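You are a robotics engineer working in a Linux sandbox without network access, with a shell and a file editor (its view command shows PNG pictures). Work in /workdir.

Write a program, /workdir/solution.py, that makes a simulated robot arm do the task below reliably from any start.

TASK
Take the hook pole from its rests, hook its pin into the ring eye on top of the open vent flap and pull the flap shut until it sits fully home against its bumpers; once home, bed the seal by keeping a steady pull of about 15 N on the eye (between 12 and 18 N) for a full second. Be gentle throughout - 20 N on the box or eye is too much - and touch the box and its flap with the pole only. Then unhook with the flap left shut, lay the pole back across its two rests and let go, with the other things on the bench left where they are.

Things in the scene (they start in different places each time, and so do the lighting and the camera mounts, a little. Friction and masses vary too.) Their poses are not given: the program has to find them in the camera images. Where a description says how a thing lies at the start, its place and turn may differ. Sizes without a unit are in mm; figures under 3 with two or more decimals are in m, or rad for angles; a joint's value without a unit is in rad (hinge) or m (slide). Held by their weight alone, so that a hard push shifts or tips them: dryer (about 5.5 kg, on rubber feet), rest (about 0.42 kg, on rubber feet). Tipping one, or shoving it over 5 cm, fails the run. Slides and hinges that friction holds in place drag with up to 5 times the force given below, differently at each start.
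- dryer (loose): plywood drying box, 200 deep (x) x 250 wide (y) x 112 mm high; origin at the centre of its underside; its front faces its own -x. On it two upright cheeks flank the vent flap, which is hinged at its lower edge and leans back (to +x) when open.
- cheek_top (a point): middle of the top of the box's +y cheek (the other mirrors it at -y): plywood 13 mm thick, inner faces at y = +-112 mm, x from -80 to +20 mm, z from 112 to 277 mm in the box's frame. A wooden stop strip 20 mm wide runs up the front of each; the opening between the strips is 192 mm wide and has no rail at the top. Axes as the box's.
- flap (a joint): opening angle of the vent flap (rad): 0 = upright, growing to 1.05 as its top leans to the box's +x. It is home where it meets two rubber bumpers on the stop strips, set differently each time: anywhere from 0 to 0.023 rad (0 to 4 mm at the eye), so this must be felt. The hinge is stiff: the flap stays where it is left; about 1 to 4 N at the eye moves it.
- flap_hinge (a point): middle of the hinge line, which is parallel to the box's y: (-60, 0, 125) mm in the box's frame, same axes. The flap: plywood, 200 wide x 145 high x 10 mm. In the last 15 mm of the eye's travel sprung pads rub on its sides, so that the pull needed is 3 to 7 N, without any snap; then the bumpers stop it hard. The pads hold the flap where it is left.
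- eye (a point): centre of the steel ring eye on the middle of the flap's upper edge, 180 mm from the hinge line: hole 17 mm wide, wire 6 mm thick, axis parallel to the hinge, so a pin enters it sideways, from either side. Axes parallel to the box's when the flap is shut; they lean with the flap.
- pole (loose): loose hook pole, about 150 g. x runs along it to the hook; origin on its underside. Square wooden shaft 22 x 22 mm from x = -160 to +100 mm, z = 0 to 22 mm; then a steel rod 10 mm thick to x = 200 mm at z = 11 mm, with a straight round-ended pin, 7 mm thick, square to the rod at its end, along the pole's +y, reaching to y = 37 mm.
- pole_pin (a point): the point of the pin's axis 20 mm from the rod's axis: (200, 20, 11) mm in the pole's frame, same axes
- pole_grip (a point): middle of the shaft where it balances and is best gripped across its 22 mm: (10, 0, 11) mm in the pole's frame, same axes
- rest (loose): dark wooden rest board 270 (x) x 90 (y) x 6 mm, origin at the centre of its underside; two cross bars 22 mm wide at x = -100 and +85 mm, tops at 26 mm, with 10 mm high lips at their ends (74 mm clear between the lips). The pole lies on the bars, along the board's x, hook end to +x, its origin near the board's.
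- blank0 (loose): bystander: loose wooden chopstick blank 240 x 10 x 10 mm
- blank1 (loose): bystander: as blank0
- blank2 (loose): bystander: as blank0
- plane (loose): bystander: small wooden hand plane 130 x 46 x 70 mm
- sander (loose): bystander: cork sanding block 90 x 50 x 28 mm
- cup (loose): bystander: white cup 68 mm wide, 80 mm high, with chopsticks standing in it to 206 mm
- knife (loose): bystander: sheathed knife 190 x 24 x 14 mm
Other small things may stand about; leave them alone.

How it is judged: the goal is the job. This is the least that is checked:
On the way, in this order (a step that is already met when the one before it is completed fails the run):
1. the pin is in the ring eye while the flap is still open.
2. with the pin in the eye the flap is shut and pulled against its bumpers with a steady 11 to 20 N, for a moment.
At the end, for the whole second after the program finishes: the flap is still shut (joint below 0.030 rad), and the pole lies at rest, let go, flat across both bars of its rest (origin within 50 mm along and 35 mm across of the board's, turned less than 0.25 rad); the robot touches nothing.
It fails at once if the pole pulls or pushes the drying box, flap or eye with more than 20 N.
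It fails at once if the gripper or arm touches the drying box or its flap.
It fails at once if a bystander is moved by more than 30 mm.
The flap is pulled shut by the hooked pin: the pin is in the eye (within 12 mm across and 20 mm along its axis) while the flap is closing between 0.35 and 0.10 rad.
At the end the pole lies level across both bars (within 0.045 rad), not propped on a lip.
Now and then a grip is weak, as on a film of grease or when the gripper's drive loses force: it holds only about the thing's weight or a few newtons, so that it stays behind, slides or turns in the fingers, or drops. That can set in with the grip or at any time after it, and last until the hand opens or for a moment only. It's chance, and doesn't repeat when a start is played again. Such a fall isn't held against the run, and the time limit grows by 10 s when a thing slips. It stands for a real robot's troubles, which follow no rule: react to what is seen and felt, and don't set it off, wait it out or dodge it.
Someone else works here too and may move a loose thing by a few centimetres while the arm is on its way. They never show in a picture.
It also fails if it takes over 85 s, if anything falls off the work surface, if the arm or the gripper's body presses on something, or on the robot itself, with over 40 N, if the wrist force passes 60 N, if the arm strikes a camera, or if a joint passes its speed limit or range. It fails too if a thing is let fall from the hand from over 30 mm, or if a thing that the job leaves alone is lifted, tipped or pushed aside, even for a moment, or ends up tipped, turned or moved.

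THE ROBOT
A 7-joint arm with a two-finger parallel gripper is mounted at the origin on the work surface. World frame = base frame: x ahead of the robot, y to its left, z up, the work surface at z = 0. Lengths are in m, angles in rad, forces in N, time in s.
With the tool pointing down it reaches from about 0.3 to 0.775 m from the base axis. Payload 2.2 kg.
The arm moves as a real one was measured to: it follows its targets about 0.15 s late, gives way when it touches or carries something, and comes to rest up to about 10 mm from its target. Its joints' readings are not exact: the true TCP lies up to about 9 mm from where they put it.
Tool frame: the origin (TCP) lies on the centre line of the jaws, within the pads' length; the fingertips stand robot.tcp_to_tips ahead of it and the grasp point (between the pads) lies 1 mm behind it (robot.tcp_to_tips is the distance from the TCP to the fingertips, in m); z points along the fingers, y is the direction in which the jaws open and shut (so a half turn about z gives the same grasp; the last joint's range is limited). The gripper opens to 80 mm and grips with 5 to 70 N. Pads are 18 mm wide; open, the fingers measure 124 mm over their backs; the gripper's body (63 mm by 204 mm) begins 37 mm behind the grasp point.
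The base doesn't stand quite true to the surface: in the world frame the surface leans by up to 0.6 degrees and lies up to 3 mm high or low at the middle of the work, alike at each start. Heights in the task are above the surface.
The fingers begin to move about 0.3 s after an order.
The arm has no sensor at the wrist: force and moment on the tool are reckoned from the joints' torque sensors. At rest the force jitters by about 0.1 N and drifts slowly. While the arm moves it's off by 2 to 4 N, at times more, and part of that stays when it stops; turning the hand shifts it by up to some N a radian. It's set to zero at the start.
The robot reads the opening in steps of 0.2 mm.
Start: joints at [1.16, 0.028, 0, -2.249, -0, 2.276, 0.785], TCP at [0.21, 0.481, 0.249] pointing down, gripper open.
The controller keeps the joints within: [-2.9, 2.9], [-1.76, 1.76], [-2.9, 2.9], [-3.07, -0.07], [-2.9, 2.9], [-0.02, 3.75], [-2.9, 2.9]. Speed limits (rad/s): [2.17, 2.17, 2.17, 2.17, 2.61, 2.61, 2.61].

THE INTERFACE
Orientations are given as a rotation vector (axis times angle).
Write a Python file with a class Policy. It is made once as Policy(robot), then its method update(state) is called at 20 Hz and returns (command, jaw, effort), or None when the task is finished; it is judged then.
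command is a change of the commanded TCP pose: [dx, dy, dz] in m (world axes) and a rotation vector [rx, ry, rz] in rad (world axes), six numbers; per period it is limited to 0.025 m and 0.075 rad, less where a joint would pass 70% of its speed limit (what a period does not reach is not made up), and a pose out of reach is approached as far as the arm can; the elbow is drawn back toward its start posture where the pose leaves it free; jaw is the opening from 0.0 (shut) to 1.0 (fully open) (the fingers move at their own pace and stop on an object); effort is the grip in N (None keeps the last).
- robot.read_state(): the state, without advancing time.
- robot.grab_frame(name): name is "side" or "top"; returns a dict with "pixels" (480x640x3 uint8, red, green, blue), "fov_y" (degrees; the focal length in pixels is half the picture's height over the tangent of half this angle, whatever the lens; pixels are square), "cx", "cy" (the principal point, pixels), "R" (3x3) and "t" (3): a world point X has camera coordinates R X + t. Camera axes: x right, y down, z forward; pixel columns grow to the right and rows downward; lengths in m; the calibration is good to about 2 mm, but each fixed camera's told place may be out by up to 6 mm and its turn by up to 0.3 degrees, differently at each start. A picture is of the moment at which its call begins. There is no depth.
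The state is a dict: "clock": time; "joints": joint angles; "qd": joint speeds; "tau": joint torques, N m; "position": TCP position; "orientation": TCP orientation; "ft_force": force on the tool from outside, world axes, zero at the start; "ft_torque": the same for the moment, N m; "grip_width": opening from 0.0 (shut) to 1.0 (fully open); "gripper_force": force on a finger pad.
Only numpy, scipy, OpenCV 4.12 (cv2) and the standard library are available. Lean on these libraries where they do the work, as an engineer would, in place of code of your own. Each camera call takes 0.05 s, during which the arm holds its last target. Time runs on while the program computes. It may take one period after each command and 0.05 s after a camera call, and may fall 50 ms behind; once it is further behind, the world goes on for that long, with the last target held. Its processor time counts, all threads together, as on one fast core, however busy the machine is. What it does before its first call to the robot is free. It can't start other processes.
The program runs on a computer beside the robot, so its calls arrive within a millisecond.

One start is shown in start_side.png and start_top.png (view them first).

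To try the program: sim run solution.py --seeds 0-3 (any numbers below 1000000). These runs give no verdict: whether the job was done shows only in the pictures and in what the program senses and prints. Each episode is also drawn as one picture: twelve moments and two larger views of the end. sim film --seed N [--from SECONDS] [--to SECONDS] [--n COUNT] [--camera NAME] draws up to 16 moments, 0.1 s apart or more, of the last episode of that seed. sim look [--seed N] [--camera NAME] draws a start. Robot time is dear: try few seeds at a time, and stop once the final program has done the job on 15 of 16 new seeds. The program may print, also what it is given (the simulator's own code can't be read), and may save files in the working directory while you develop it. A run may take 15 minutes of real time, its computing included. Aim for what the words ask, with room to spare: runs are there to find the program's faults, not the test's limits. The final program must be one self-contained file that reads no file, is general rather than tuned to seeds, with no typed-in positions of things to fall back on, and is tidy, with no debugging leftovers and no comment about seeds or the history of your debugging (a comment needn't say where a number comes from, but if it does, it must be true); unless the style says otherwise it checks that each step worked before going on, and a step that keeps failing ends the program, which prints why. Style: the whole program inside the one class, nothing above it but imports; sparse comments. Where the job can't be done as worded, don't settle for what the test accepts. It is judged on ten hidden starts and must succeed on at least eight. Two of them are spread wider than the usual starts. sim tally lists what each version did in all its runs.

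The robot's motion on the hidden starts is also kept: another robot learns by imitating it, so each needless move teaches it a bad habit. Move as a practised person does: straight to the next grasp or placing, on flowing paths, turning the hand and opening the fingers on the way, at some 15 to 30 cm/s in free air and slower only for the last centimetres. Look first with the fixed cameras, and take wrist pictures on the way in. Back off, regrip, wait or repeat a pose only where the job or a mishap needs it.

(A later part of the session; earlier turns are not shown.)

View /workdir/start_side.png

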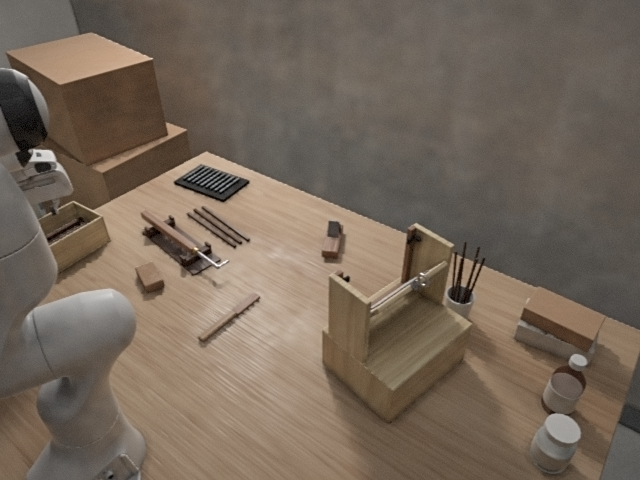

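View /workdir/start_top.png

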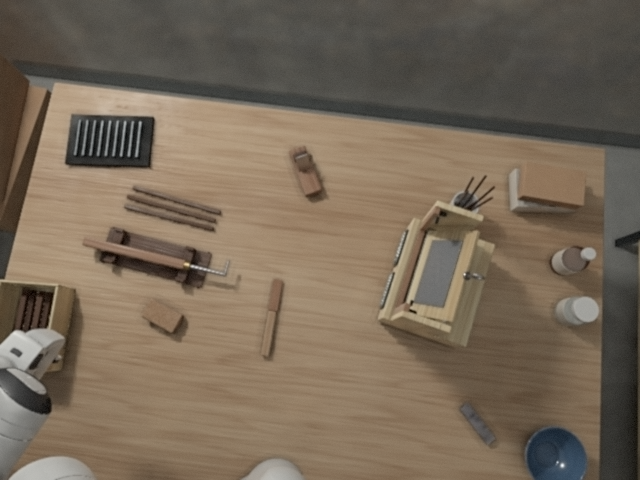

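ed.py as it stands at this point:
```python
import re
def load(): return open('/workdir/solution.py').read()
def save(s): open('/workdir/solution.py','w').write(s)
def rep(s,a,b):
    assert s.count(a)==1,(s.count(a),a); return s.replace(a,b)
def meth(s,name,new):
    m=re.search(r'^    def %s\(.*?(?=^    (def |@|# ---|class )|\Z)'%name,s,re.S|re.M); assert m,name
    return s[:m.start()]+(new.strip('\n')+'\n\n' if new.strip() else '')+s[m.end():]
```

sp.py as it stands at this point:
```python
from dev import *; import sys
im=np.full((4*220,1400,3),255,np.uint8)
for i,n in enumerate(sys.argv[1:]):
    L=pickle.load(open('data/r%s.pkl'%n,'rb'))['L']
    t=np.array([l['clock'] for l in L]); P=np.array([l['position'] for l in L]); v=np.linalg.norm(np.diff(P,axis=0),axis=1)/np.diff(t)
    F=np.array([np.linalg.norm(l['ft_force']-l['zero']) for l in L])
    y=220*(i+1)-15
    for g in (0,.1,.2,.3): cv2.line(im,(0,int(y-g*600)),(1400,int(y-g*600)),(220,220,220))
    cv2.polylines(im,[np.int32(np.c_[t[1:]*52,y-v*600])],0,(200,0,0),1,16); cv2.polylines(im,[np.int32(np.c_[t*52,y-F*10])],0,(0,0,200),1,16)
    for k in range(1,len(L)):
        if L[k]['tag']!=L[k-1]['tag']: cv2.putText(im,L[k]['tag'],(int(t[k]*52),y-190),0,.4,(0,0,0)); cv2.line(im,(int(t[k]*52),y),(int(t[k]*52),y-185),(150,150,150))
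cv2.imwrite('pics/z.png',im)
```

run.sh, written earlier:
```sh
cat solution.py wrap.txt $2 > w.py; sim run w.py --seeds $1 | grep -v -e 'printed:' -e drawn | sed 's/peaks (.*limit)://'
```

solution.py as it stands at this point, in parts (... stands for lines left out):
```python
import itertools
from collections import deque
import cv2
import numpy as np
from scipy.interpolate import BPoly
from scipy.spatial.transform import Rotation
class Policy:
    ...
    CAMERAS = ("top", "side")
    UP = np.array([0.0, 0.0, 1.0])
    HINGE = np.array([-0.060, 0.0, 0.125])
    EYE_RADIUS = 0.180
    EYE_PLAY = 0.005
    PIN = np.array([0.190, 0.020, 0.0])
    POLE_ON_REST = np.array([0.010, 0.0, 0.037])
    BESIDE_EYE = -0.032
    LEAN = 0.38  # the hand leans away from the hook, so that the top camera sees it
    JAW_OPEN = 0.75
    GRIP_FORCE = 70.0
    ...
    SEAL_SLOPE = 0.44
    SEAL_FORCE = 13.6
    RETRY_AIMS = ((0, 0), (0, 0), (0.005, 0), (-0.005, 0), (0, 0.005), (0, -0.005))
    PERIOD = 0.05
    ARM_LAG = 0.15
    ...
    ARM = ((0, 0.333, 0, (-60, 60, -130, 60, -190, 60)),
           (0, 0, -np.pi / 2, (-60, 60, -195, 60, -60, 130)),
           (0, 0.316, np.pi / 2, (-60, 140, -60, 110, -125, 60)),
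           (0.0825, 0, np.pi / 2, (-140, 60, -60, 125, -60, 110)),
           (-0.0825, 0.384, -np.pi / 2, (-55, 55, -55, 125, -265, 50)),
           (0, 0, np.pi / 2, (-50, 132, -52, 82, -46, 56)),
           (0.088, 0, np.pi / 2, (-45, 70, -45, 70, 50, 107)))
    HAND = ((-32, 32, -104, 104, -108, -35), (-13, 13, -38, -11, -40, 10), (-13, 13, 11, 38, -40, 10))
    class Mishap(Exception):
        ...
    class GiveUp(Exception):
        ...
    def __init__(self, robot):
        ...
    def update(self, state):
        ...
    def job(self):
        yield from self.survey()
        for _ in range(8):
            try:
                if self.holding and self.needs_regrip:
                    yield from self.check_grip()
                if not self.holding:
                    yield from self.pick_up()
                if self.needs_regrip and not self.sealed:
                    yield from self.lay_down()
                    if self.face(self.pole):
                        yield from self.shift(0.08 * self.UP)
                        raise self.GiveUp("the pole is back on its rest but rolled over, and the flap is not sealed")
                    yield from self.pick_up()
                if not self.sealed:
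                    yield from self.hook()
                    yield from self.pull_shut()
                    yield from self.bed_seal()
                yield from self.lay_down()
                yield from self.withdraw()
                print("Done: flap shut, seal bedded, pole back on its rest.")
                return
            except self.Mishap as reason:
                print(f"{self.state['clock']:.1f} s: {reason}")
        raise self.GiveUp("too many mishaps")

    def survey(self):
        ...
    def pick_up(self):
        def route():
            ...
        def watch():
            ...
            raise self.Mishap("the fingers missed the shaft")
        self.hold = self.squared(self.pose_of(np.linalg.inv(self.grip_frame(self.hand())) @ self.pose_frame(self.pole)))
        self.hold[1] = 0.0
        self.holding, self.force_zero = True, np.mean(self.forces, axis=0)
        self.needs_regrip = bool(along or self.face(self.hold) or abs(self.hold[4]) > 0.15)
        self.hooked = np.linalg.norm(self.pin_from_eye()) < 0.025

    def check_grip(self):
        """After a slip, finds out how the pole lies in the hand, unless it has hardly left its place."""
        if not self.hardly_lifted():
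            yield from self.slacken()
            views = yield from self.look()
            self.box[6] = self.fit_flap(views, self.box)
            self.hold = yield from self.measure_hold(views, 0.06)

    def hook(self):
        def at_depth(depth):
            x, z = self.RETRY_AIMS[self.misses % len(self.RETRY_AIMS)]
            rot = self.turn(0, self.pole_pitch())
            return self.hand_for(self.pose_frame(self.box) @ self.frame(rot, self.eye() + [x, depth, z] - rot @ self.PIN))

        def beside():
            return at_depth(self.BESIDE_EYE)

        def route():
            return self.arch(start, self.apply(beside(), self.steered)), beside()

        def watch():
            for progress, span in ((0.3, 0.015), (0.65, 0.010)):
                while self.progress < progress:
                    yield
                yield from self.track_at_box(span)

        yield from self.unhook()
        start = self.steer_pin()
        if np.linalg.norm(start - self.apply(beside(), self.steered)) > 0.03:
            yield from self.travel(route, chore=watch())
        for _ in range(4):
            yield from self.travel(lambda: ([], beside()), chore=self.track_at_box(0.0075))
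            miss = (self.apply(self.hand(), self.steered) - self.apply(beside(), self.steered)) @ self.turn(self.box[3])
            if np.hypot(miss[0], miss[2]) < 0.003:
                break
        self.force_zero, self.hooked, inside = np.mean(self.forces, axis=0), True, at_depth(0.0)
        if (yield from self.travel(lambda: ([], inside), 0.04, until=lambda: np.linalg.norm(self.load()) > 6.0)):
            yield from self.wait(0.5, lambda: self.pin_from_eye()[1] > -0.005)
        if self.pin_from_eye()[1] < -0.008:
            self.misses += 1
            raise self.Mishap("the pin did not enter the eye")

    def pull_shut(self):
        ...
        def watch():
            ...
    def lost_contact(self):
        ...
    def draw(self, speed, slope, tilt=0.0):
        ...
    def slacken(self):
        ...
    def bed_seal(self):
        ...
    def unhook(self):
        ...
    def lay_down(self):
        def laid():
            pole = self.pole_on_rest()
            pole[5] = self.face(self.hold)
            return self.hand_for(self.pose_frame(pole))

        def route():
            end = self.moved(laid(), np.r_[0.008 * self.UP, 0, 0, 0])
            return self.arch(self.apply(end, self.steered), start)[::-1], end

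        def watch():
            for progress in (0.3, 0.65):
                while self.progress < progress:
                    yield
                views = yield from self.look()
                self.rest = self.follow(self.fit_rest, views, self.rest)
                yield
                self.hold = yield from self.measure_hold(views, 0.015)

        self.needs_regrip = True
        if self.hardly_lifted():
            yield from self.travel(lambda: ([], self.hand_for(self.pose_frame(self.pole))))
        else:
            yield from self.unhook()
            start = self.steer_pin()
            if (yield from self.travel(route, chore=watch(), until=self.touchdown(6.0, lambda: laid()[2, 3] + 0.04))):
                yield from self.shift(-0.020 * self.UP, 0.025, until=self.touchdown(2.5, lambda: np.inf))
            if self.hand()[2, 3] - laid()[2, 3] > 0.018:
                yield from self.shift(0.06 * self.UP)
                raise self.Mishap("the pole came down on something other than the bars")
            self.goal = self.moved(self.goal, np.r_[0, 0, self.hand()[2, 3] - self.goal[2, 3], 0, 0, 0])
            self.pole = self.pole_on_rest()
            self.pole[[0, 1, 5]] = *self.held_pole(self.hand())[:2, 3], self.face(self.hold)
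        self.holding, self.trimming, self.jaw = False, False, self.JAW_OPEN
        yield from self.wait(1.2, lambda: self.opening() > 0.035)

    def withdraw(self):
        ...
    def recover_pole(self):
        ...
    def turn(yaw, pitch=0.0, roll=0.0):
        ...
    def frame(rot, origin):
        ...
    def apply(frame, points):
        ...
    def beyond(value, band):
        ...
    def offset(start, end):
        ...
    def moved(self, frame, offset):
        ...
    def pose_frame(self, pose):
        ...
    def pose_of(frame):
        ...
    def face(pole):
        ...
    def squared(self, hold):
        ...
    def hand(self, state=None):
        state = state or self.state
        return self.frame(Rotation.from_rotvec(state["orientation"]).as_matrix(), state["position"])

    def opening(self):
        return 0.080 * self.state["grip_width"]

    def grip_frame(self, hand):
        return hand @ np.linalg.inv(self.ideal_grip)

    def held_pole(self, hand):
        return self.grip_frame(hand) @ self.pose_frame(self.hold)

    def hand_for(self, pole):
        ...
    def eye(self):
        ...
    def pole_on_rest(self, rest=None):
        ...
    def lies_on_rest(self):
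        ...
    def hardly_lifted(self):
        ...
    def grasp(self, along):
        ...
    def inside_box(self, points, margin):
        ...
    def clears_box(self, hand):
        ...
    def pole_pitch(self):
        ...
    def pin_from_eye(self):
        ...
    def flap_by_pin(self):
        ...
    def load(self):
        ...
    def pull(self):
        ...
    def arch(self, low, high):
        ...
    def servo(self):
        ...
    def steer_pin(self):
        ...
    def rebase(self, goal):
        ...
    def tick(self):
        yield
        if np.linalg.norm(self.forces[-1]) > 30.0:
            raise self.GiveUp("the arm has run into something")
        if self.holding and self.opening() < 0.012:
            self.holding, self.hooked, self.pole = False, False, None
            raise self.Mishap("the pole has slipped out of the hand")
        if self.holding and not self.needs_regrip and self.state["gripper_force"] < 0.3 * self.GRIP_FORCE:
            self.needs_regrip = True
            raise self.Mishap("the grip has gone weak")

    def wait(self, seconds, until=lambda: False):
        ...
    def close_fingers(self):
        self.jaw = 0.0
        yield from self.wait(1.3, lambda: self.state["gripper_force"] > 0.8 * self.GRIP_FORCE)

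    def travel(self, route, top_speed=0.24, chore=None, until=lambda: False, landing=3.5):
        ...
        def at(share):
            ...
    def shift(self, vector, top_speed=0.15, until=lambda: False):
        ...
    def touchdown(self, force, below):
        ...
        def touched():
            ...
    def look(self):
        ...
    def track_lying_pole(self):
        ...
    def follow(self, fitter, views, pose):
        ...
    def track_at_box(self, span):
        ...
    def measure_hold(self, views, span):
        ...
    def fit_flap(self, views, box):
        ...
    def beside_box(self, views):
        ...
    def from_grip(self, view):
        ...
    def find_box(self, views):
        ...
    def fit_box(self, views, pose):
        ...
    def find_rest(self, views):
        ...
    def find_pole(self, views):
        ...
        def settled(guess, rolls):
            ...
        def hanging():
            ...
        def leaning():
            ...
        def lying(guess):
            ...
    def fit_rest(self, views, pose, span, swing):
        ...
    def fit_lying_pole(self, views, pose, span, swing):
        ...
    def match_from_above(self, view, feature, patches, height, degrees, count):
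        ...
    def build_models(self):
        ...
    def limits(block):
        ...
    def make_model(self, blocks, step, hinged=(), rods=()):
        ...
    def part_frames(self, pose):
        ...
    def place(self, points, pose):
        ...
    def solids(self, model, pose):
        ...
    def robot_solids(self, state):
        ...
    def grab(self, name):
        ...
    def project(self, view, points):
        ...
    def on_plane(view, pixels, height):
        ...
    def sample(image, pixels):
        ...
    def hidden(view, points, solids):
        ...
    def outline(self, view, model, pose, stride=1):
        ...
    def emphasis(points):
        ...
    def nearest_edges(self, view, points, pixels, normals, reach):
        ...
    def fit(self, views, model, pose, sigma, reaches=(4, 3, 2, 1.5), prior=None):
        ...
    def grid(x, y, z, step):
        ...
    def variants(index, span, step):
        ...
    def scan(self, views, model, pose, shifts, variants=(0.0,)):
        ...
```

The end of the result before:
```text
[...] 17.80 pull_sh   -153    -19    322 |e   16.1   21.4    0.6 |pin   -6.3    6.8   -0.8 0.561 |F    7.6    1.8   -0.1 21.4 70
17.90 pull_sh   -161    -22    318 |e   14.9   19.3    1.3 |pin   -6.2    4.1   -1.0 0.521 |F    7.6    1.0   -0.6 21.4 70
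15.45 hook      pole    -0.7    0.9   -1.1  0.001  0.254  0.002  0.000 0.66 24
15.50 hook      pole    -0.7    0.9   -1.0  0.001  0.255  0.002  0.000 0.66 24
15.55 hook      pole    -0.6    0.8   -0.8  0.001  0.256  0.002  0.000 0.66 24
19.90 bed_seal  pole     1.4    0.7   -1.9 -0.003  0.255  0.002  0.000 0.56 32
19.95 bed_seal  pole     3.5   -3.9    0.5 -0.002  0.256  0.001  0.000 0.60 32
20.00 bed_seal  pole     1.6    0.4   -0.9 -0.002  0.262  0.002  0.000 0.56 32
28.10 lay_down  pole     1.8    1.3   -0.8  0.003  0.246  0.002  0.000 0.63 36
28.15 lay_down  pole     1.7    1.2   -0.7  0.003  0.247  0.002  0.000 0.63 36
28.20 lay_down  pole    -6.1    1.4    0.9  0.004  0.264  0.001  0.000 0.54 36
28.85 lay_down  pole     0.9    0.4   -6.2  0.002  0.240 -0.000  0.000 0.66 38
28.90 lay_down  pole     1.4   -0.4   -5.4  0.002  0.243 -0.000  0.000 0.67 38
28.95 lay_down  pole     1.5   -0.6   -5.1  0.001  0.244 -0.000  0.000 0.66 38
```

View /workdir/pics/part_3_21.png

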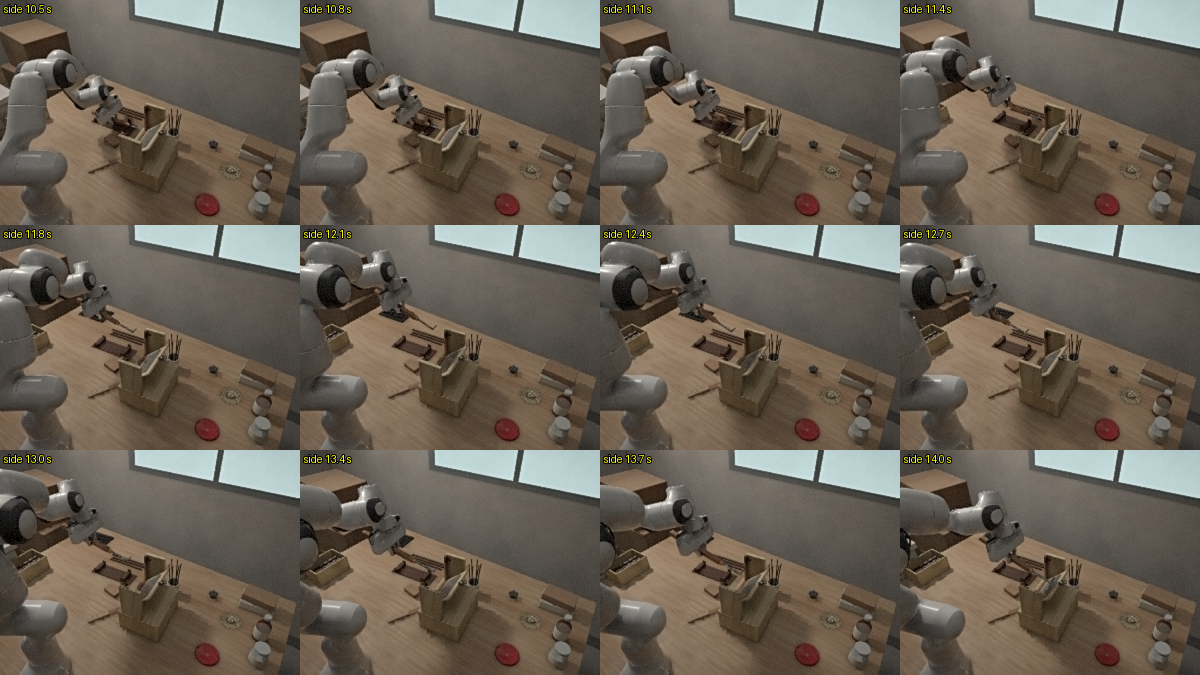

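```bash
cd /workdir && python3 - <<'E'
from ed import *
s=load()
s=meth(s,'check_grip','''
    def check_grip(self):
        """After a weak grip: the pole is only kept in hand if the grip is firm again and it has not shifted."""
        if self.hardly_lifted():
            return
        yield from self.slacken()
        views = yield from self.look()
        self.box[6] = self.fit_flap(views, self.box)
        self.hold = yield from self.measure_hold(views, 0.06)
        shifted = np.any(np.abs(self.hold[:6]) > (0.012, 0.012, 0.007, 0.05, 0.15, 0.1))
        self.needs_regrip = shifted or not self.grip_is_firm()
''')
s=rep(s,'''self.state["gripper_force"] < 0.3 * self.GRIP_FORCE:''','''not self.grip_is_firm():''')
s=rep(s,'''self.wait(1.3, lambda: self.state["gripper_force"] > 0.8 * self.GRIP_FORCE)''','''self.wait(1.3, self.grip_is_firm)''')
s=rep(s,'''    def grip_frame(self, hand):''','''    def grip_is_firm(self):
        return self.state["gripper_force"] > 0.85 * self.GRIP_FORCE

    def grip_frame(self, hand):''')
s=rep(s,'''        yield from self.unhook()
        start = self.steer_pin()
        if np.linalg''','''        if self.hooked and np.all(np.abs(self.pin_from_eye()) < 0.008):
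            return
        yield from self.unhook()
        start = self.steer_pin()
        if np.linalg''')
s=rep(s,'''            return self.arch(self.apply(end, self.steered), start)[::-1], end
''','''            pin = self.apply(end, self.steered)
            if (start - self.box[:3]) @ self.turn(self.box[3])[:, 0] > -0.14:
                return self.arch(pin, start)[::-1], end
            above = np.r_[pin[:2], max(start[2], pin[2] + 0.04)]
            return [above, (above + pin) / 2], end
''')
save(s)
E
cat > inj2.txt <<'E'
    def inject(s,r):
        if r is None: return r
        if not hasattr(s,'when'):
            k=int(abs(s.F[0]['shot']['t'][0])*1e6); s.when,s.dur={53733:(0.15,99),28913:(1.3,.12),8602:(6.3,.12),54464:(0.8,99)}[k]; s.t0=None; s.over=False
        if s.holding and s.t0 is None: s.t0=s.state['clock']
        if s.t0 and r[1]>0: s.over=True
        if s.t0 and not s.over and 0<=s.state['clock']-s.t0-s.when<s.dur: return r[0],r[1],20.0
        return r
E
bash run.sh 0-3 inj2.txt; python3 sp.py 53733 28913 8602 54464
```

View /workdir/pics/z.png

```text
seed 0: ran (27.69 s, 0.79 s of it while the program computed)
   {'wrist_N': 14.69, 'joint_speed': 0.32}
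    4.1 s: the grip has gone weak
    insert F 2.4; pull peak 11.4; th 0.84 yaw -0.11
    taut [-5.  -7.9  1.4] -> [-1.1 -9.  -1.4]
    seal [13.5 -3.1  6.1] |15.1| wrist 14.6 pin [-5.4 -0.9 -0.3] flap 0.016
    after [ 0.2 -0.3 -0.7]
    Done: flap shut, seal bedded, pole back on its rest.
    log 53733
seed 1: ran (25.74 s, 0.74 s of it while the program computed)
   {'wrist_N': 14.83, 'joint_speed': 0.56}
    5.4 s: the grip has gone weak
    taut [-282.7   34.7  -10.5] -> [-282.7   34.7  -10.5]
    insert F 1.5; pull peak 8.6; th 0.66 yaw 0.57
    taut [-5.  -9.5 -0.3] -> [-1.2 -8.   0.4]
    seal [13.6 -1.   5.4] |14.6| wrist 14.2 pin [-4.3 -1.5 -2.4] flap 0.017
    after [ 0.7 -0.1 -0.3]
    Done: flap shut, seal bedded, pole back on its rest.
    log 28913
seed 2: ran (28.67 s, 0.72 s of it while the program computed)
   {'wrist_N': 13.57, 'joint_speed': 0.37}
    10.6 s: the grip has gone weak
    taut [-7.5  0.5  2.2] -> [-3.7 -1.8  1.8]
    insert F 2.3; pull peak 9.3; th 0.47 yaw -0.25
    taut [-5.   0.3  1.6] -> [-1.1 -0.3  1.1]
    seal [13.4  1.1  4.6] |14.2| wrist 13.8 pin [-4.8 -1.3 -3.2] flap 0.017
    after [ 0.7  1.3 -0.3]
    Done: flap shut, seal bedded, pole back on its rest.
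    log 8602
seed 3: ran (30.68 s, 0.88 s of it while the program computed)
   {'wrist_N': 13.32, 'joint_speed': 0.34}
    5.5 s: the grip has gone weak
    taut [-245.8   45.1 -115.9] -> [-245.8   45.1 -115.9]
    insert F 1.1; pull peak 7.8; th 0.59 yaw -0.26
    taut [-5.  -3.5  1.2] -> [-0.9 -3.6  2.8]
    seal [13.4 -1.1  5.5] |14.6| wrist 14.1 pin [-4.8 -1.5  0.2] flap 0.010
    after [-0.1 -1.3  0.5]
    Done: flap shut, seal bedded, pole back on its rest.
    log 54464
4 run
```

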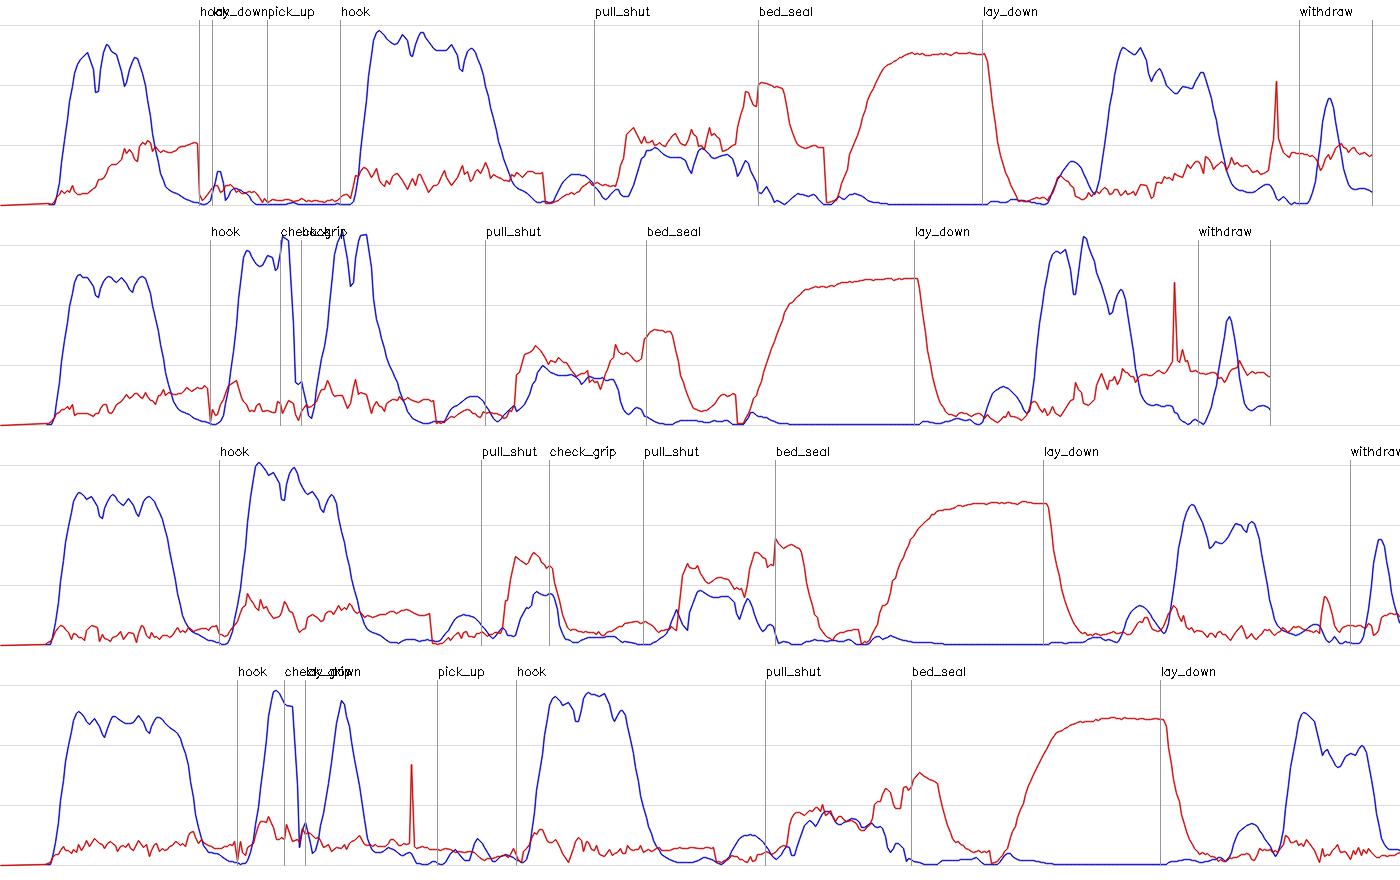

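```bash
cd /workdir && md5sum solution.py && sim run solution.py --seeds 100-105
```

```text
e3a997b4381824cc885c9ccddab2b81a  solution.py
seed 100: ran (24.68 s, 0.73 s of it while the program computed)
  peaks (forces smoothed over 0.04 s; joint_speed as a share of its limit): {'wrist_N': 13.83, 'joint_speed': 0.39}
  printed:
    Done: flap shut, seal bedded, pole back on its rest.
seed 101: ran (25.04 s, 0.74 s of it while the program computed)
  peaks (forces smoothed over 0.04 s; joint_speed as a share of its limit): {'wrist_N': 14.22, 'joint_speed': 0.41}
  printed:
    Done: flap shut, seal bedded, pole back on its rest.
seed 102: ran (25.97 s, 0.57 s of it while the program computed)
  peaks (forces smoothed over 0.04 s; joint_speed as a share of its limit): {'wrist_N': 13.62, 'joint_speed': 0.54}
  printed:
    5.6 s: the grip has gone weak
    Done: flap shut, seal bedded, pole back on its rest.
seed 103: ran (27.85 s, 0.95 s of it while the program computed)
  peaks (forces smoothed over 0.04 s; joint_speed as a share of its limit): {'wrist_N': 13.95, 'joint_speed': 0.39}
  printed:
    Done: flap shut, seal bedded, pole back on its rest.
seed 104: ran (25.02 s, 0.92 s of it while the program computed)
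  peaks (forces smoothed over 0.04 s; joint_speed as a share of its limit): {'wrist_N': 13.36, 'joint_speed': 0.31}
  printed:
    Done: flap shut, seal bedded, pole back on its rest.
seed 105: ran (25.14 s, 0.79 s of it while the program computed)
  peaks (forces smoothed over 0.04 s; joint_speed as a share of its limit): {'wrist_N': 14.7, 'joint_speed': 0.37}
  printed:
    Done: flap shut, seal bedded, pole back on its rest.
seed 100 drawn, picture: /workdir/pics/film_70_100.png
seed 101 drawn, picture: /workdir/pics/film_70_101.png
seed 102 drawn, picture: /workdir/pics/film_70_102.png
seed 103 drawn, picture: /workdir/pics/film_70_103.png
seed 104 drawn, picture: /workdir/pics/film_70_104.png
seed 105 drawn, picture: /workdir/pics/film_70_105.png
6 run
```

```bash
cd /workdir && cat > ends.py <<'E'
import sys,glob,cv2,numpy as np
r=[]
for s in sys.argv[1:]:
    im=cv2.imread(sorted(glob.glob('pics/film_*_%s.png'%s))[-1]); e=im[675:]
    t=np.hstack([e[130:400,60:480],e[130:400,690:1060]]).copy(); cv2.putText(t,s,(5,20),0,.7,(0,255,255),2); r.append(t)
if len(r)%2: r.append(r[0]*0)
cv2.imwrite('pics/z.png',np.vstack([np.hstack(r[i:i+2]) for i in range(0,len(r),2)]))
E
python3 ends.py 100 101 102 103 104 105
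```

View /workdir/pics/z.png

View /workdir/pics/film_70_103.png

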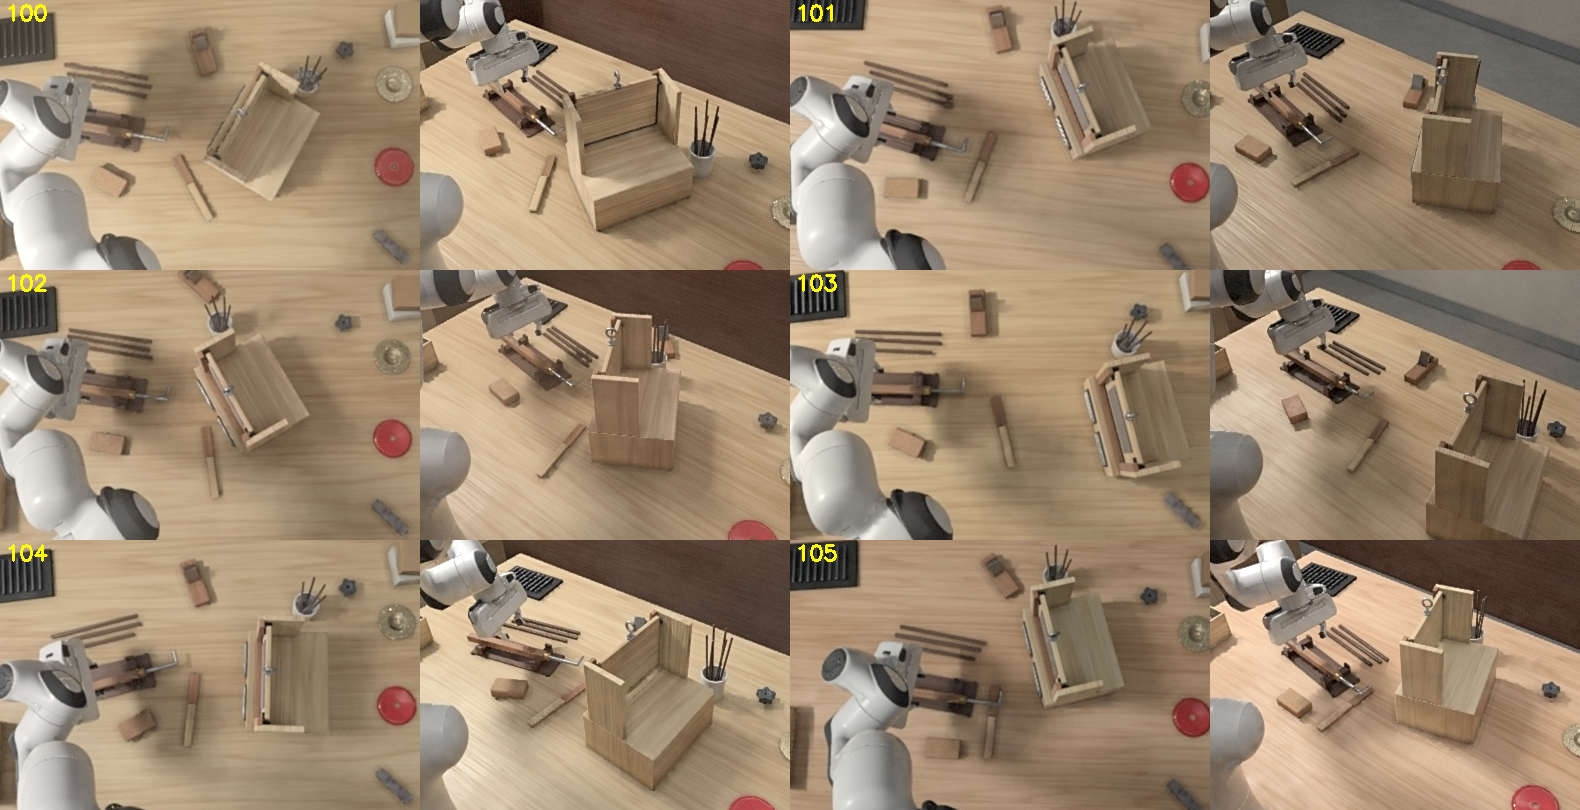

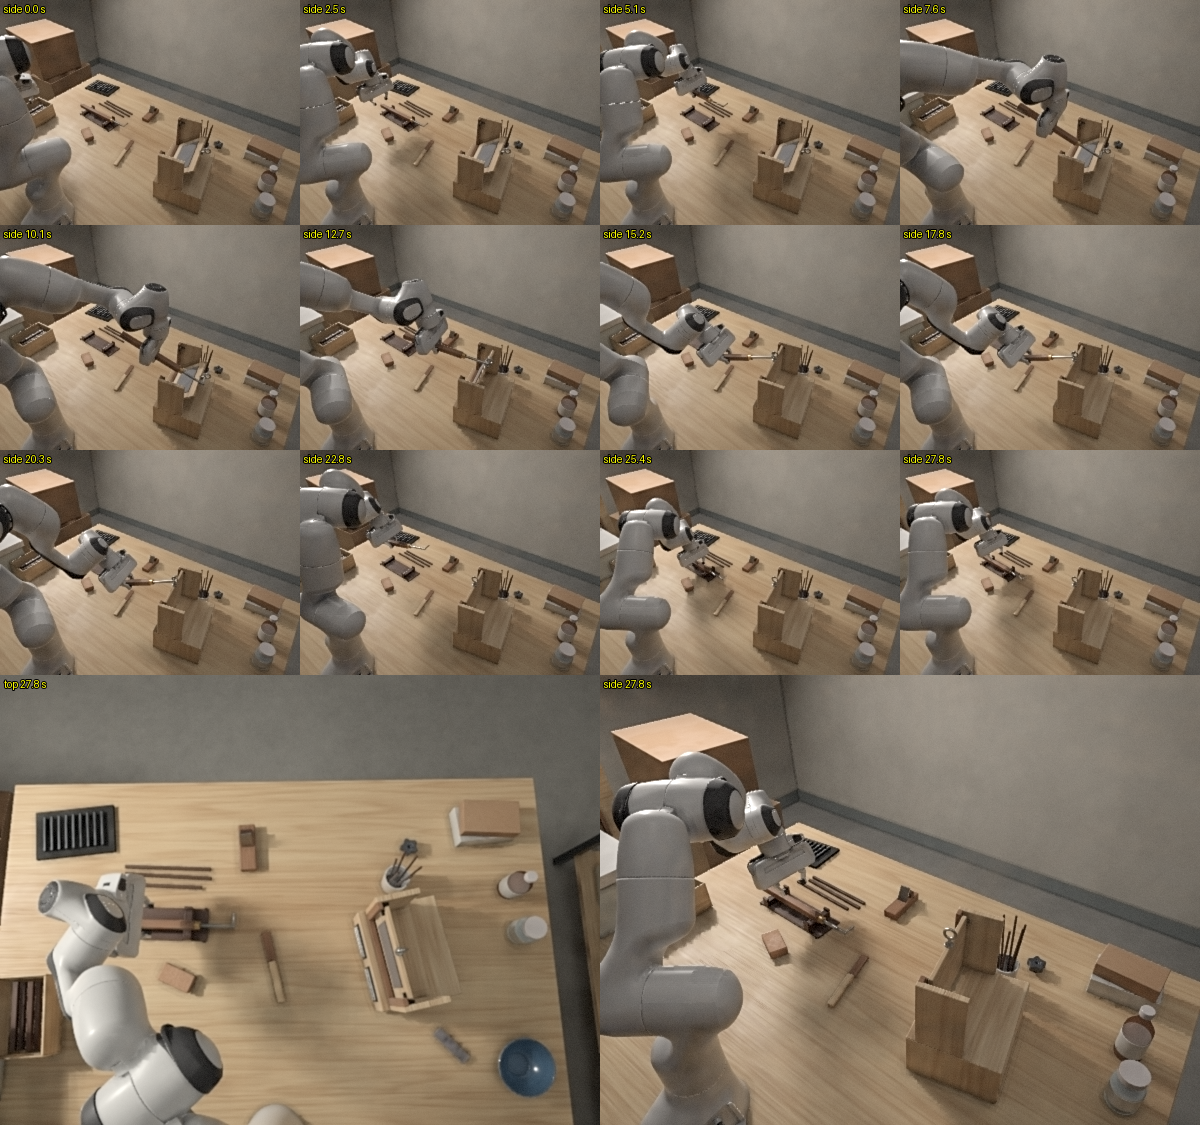

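```bash
cd /workdir && sim run solution.py --seeds 106-110 | grep -v -e drawn -e printed: | sed 's/peaks (.*limit)://'; python3 ends.py 106 107 108 109 110
```

View /workdir/pics/z.png

```text
seed 106: ran (26.57 s, 0.67 s of it while the program computed)
   {'wrist_N': 13.4, 'joint_speed': 0.34}
    Done: flap shut, seal bedded, pole back on its rest.
seed 107: ran (25.55 s, 0.7 s of it while the program computed)
   {'wrist_N': 14.05, 'joint_speed': 0.31}
    Done: flap shut, seal bedded, pole back on its rest.
seed 108: ran (23.82 s, 0.72 s of it while the program computed)
   {'wrist_N': 13.45, 'joint_speed': 0.32}
    Done: flap shut, seal bedded, pole back on its rest.
seed 109: ran (25.89 s, 0.64 s of it while the program computed)
   {'wrist_N': 13.03, 'joint_speed': 0.3}
    Done: flap shut, seal bedded, pole back on its rest.
seed 110: ran (24.77 s, 0.68 s of it while the program computed)
   {'wrist_N': 13.88, 'joint_speed': 0.33}
    Done: flap shut, seal bedded, pole back on its rest.
5 run
```

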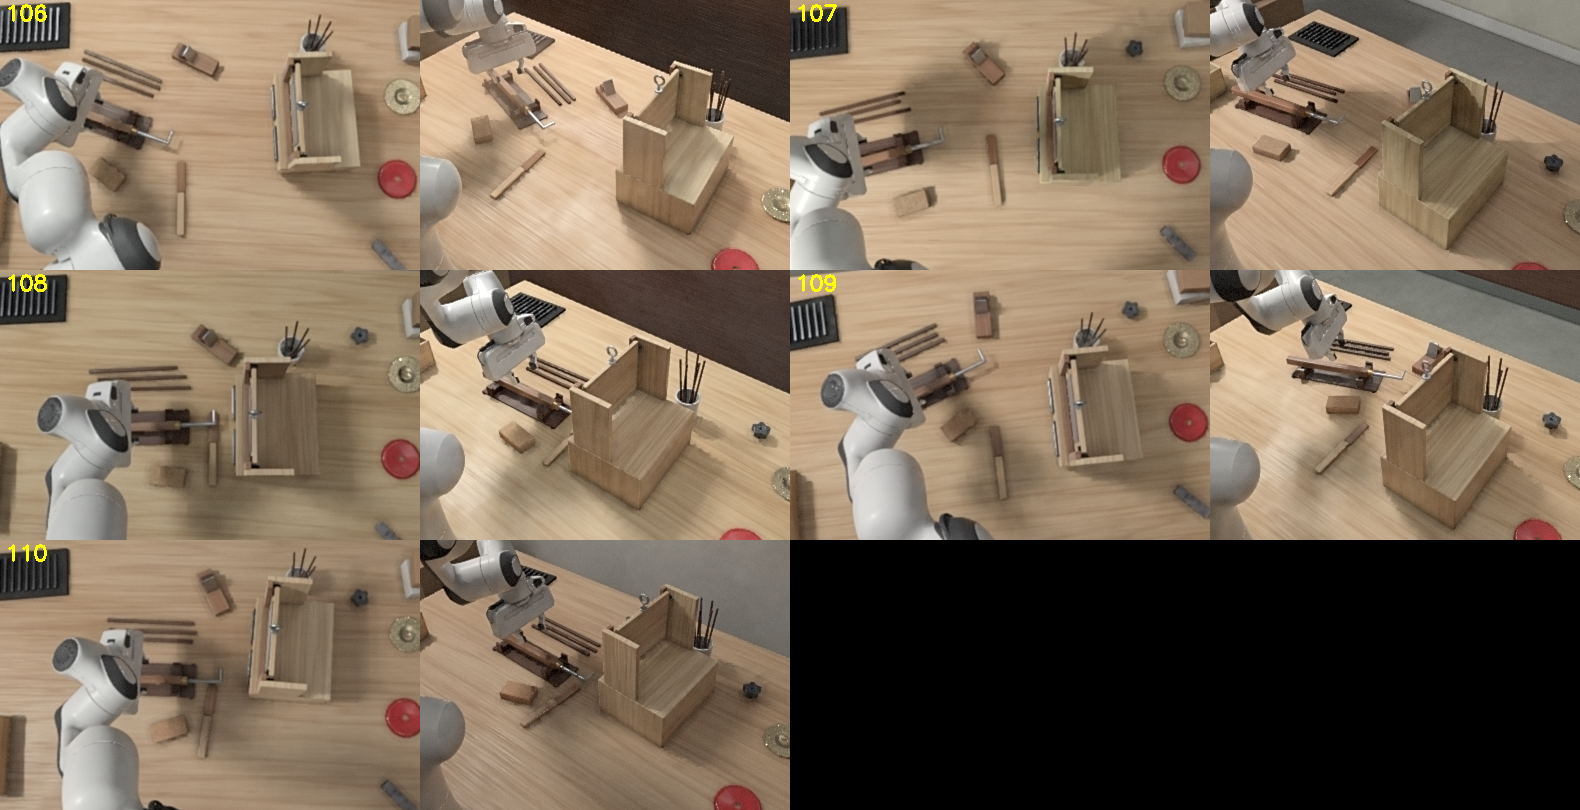

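```bash
cd /workdir && sim run solution.py --seeds 111-115 | grep -v -e drawn -e printed: | sed 's/peaks (.*limit)://'; python3 ends.py 111 112 113 114 115; sim tally | tail -8; md5sum solution.py
```

View /workdir/pics/z.png

```text
seed 111: ran (25.11 s, 0.76 s of it while the program computed)
   {'wrist_N': 13.54, 'joint_speed': 0.35}
    Done: flap shut, seal bedded, pole back on its rest.
seed 112: ran (24.56 s, 0.81 s of it while the program computed)
   {'wrist_N': 12.24, 'joint_speed': 0.3}
    Done: flap shut, seal bedded, pole back on its rest.
seed 113: ran (25.8 s, 0.65 s of it while the program computed)
   {'wrist_N': 13.54, 'joint_speed': 0.31}
    Done: flap shut, seal bedded, pole back on its rest.
seed 114: ran (25.41 s, 0.76 s of it while the program computed)
   {'wrist_N': 12.95, 'joint_speed': 0.3}
    Done: flap shut, seal bedded, pole back on its rest.
seed 115: ran (24.47 s, 0.62 s of it while the program computed)
   {'wrist_N': 14.87, 'joint_speed': 0.38}
    Done: flap shut, seal bedded, pole back on its rest.
5 run
version 9, w.py: 4 runs, on seeds 0-3; peak wrist force 30 N, highest fall 166 mm, largest shift of a thing to be left alone 14 mm
version 10, w.py: 3 runs, on seeds 0-1,3; peak wrist force 24 N, highest fall 177 mm, largest shift of a thing to be left alone 12 mm
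version 11, w.py: 4 runs, on seeds 0-3; peak wrist force 15 N, highest fall 0 mm, largest shift of a thing to be left alone 0 mm
version 12, w.py: 4 runs, on seeds 20-23; peak wrist force 14 N, highest fall 0 mm, largest shift of a thing to be left alone 0 mm
version 13, w.py: 2 runs, on seeds 20-21; peak wrist force 14 N, highest fall 0 mm, largest shift of a thing to be left alone 0 mm
version 14, w.py: 1 runs, on seeds 21; peak wrist force 15 N, highest fall 0 mm, largest shift of a thing to be left alone 0 mm
version 15, w.py: 4 runs, on seeds 0-3; peak wrist force 15 N, highest fall 0 mm, largest shift of a thing to be left alone 0 mm
version 16, solution.py as it stands: 16 runs, on seeds 100-115; peak wrist force 15 N, highest fall 0 mm, largest shift of a thing to be left alone 0 mm
e3a997b4381824cc885c9ccddab2b81a  solution.py
```

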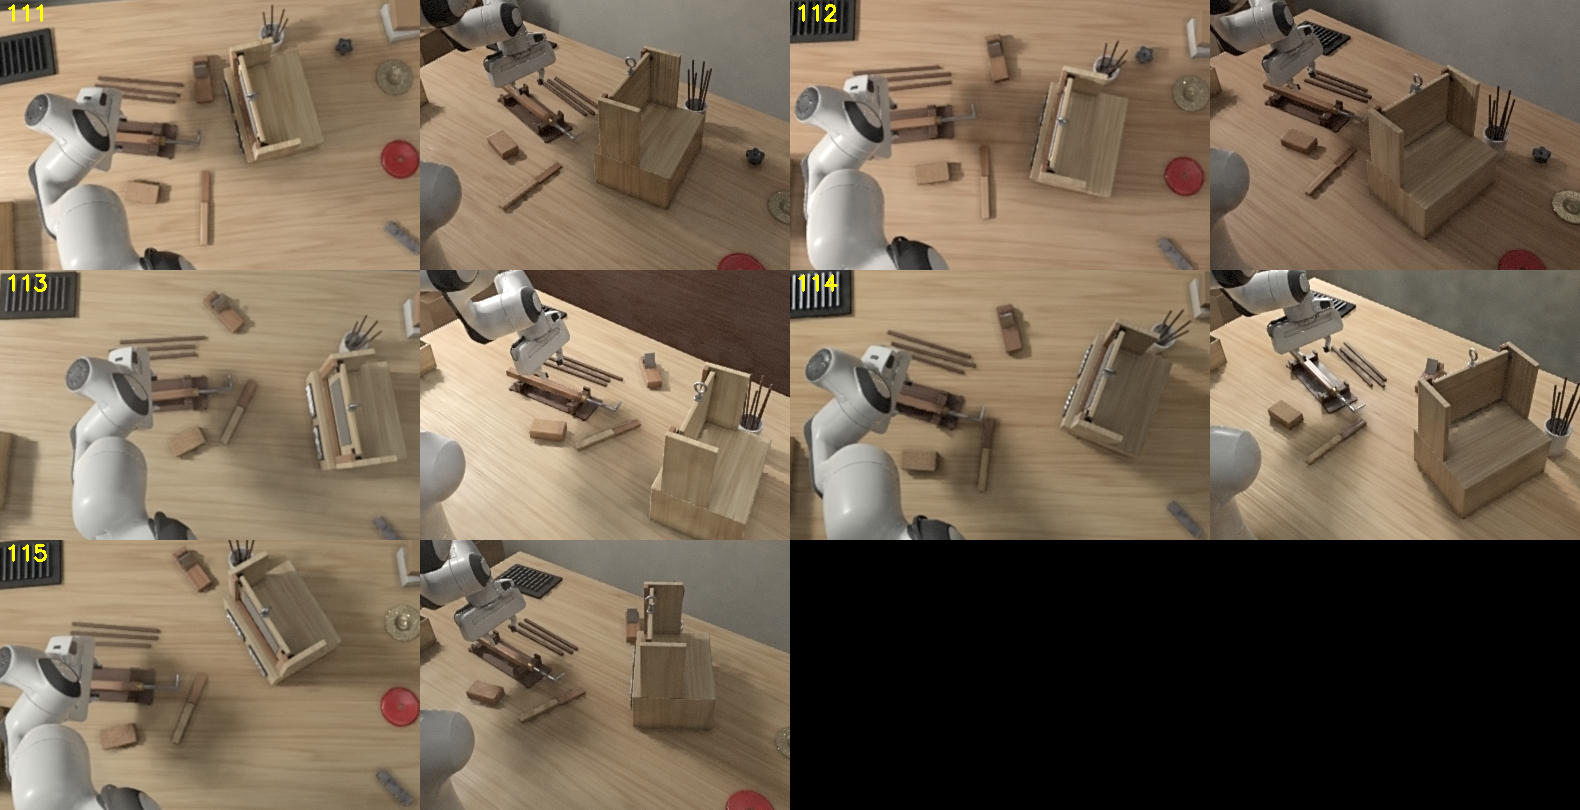

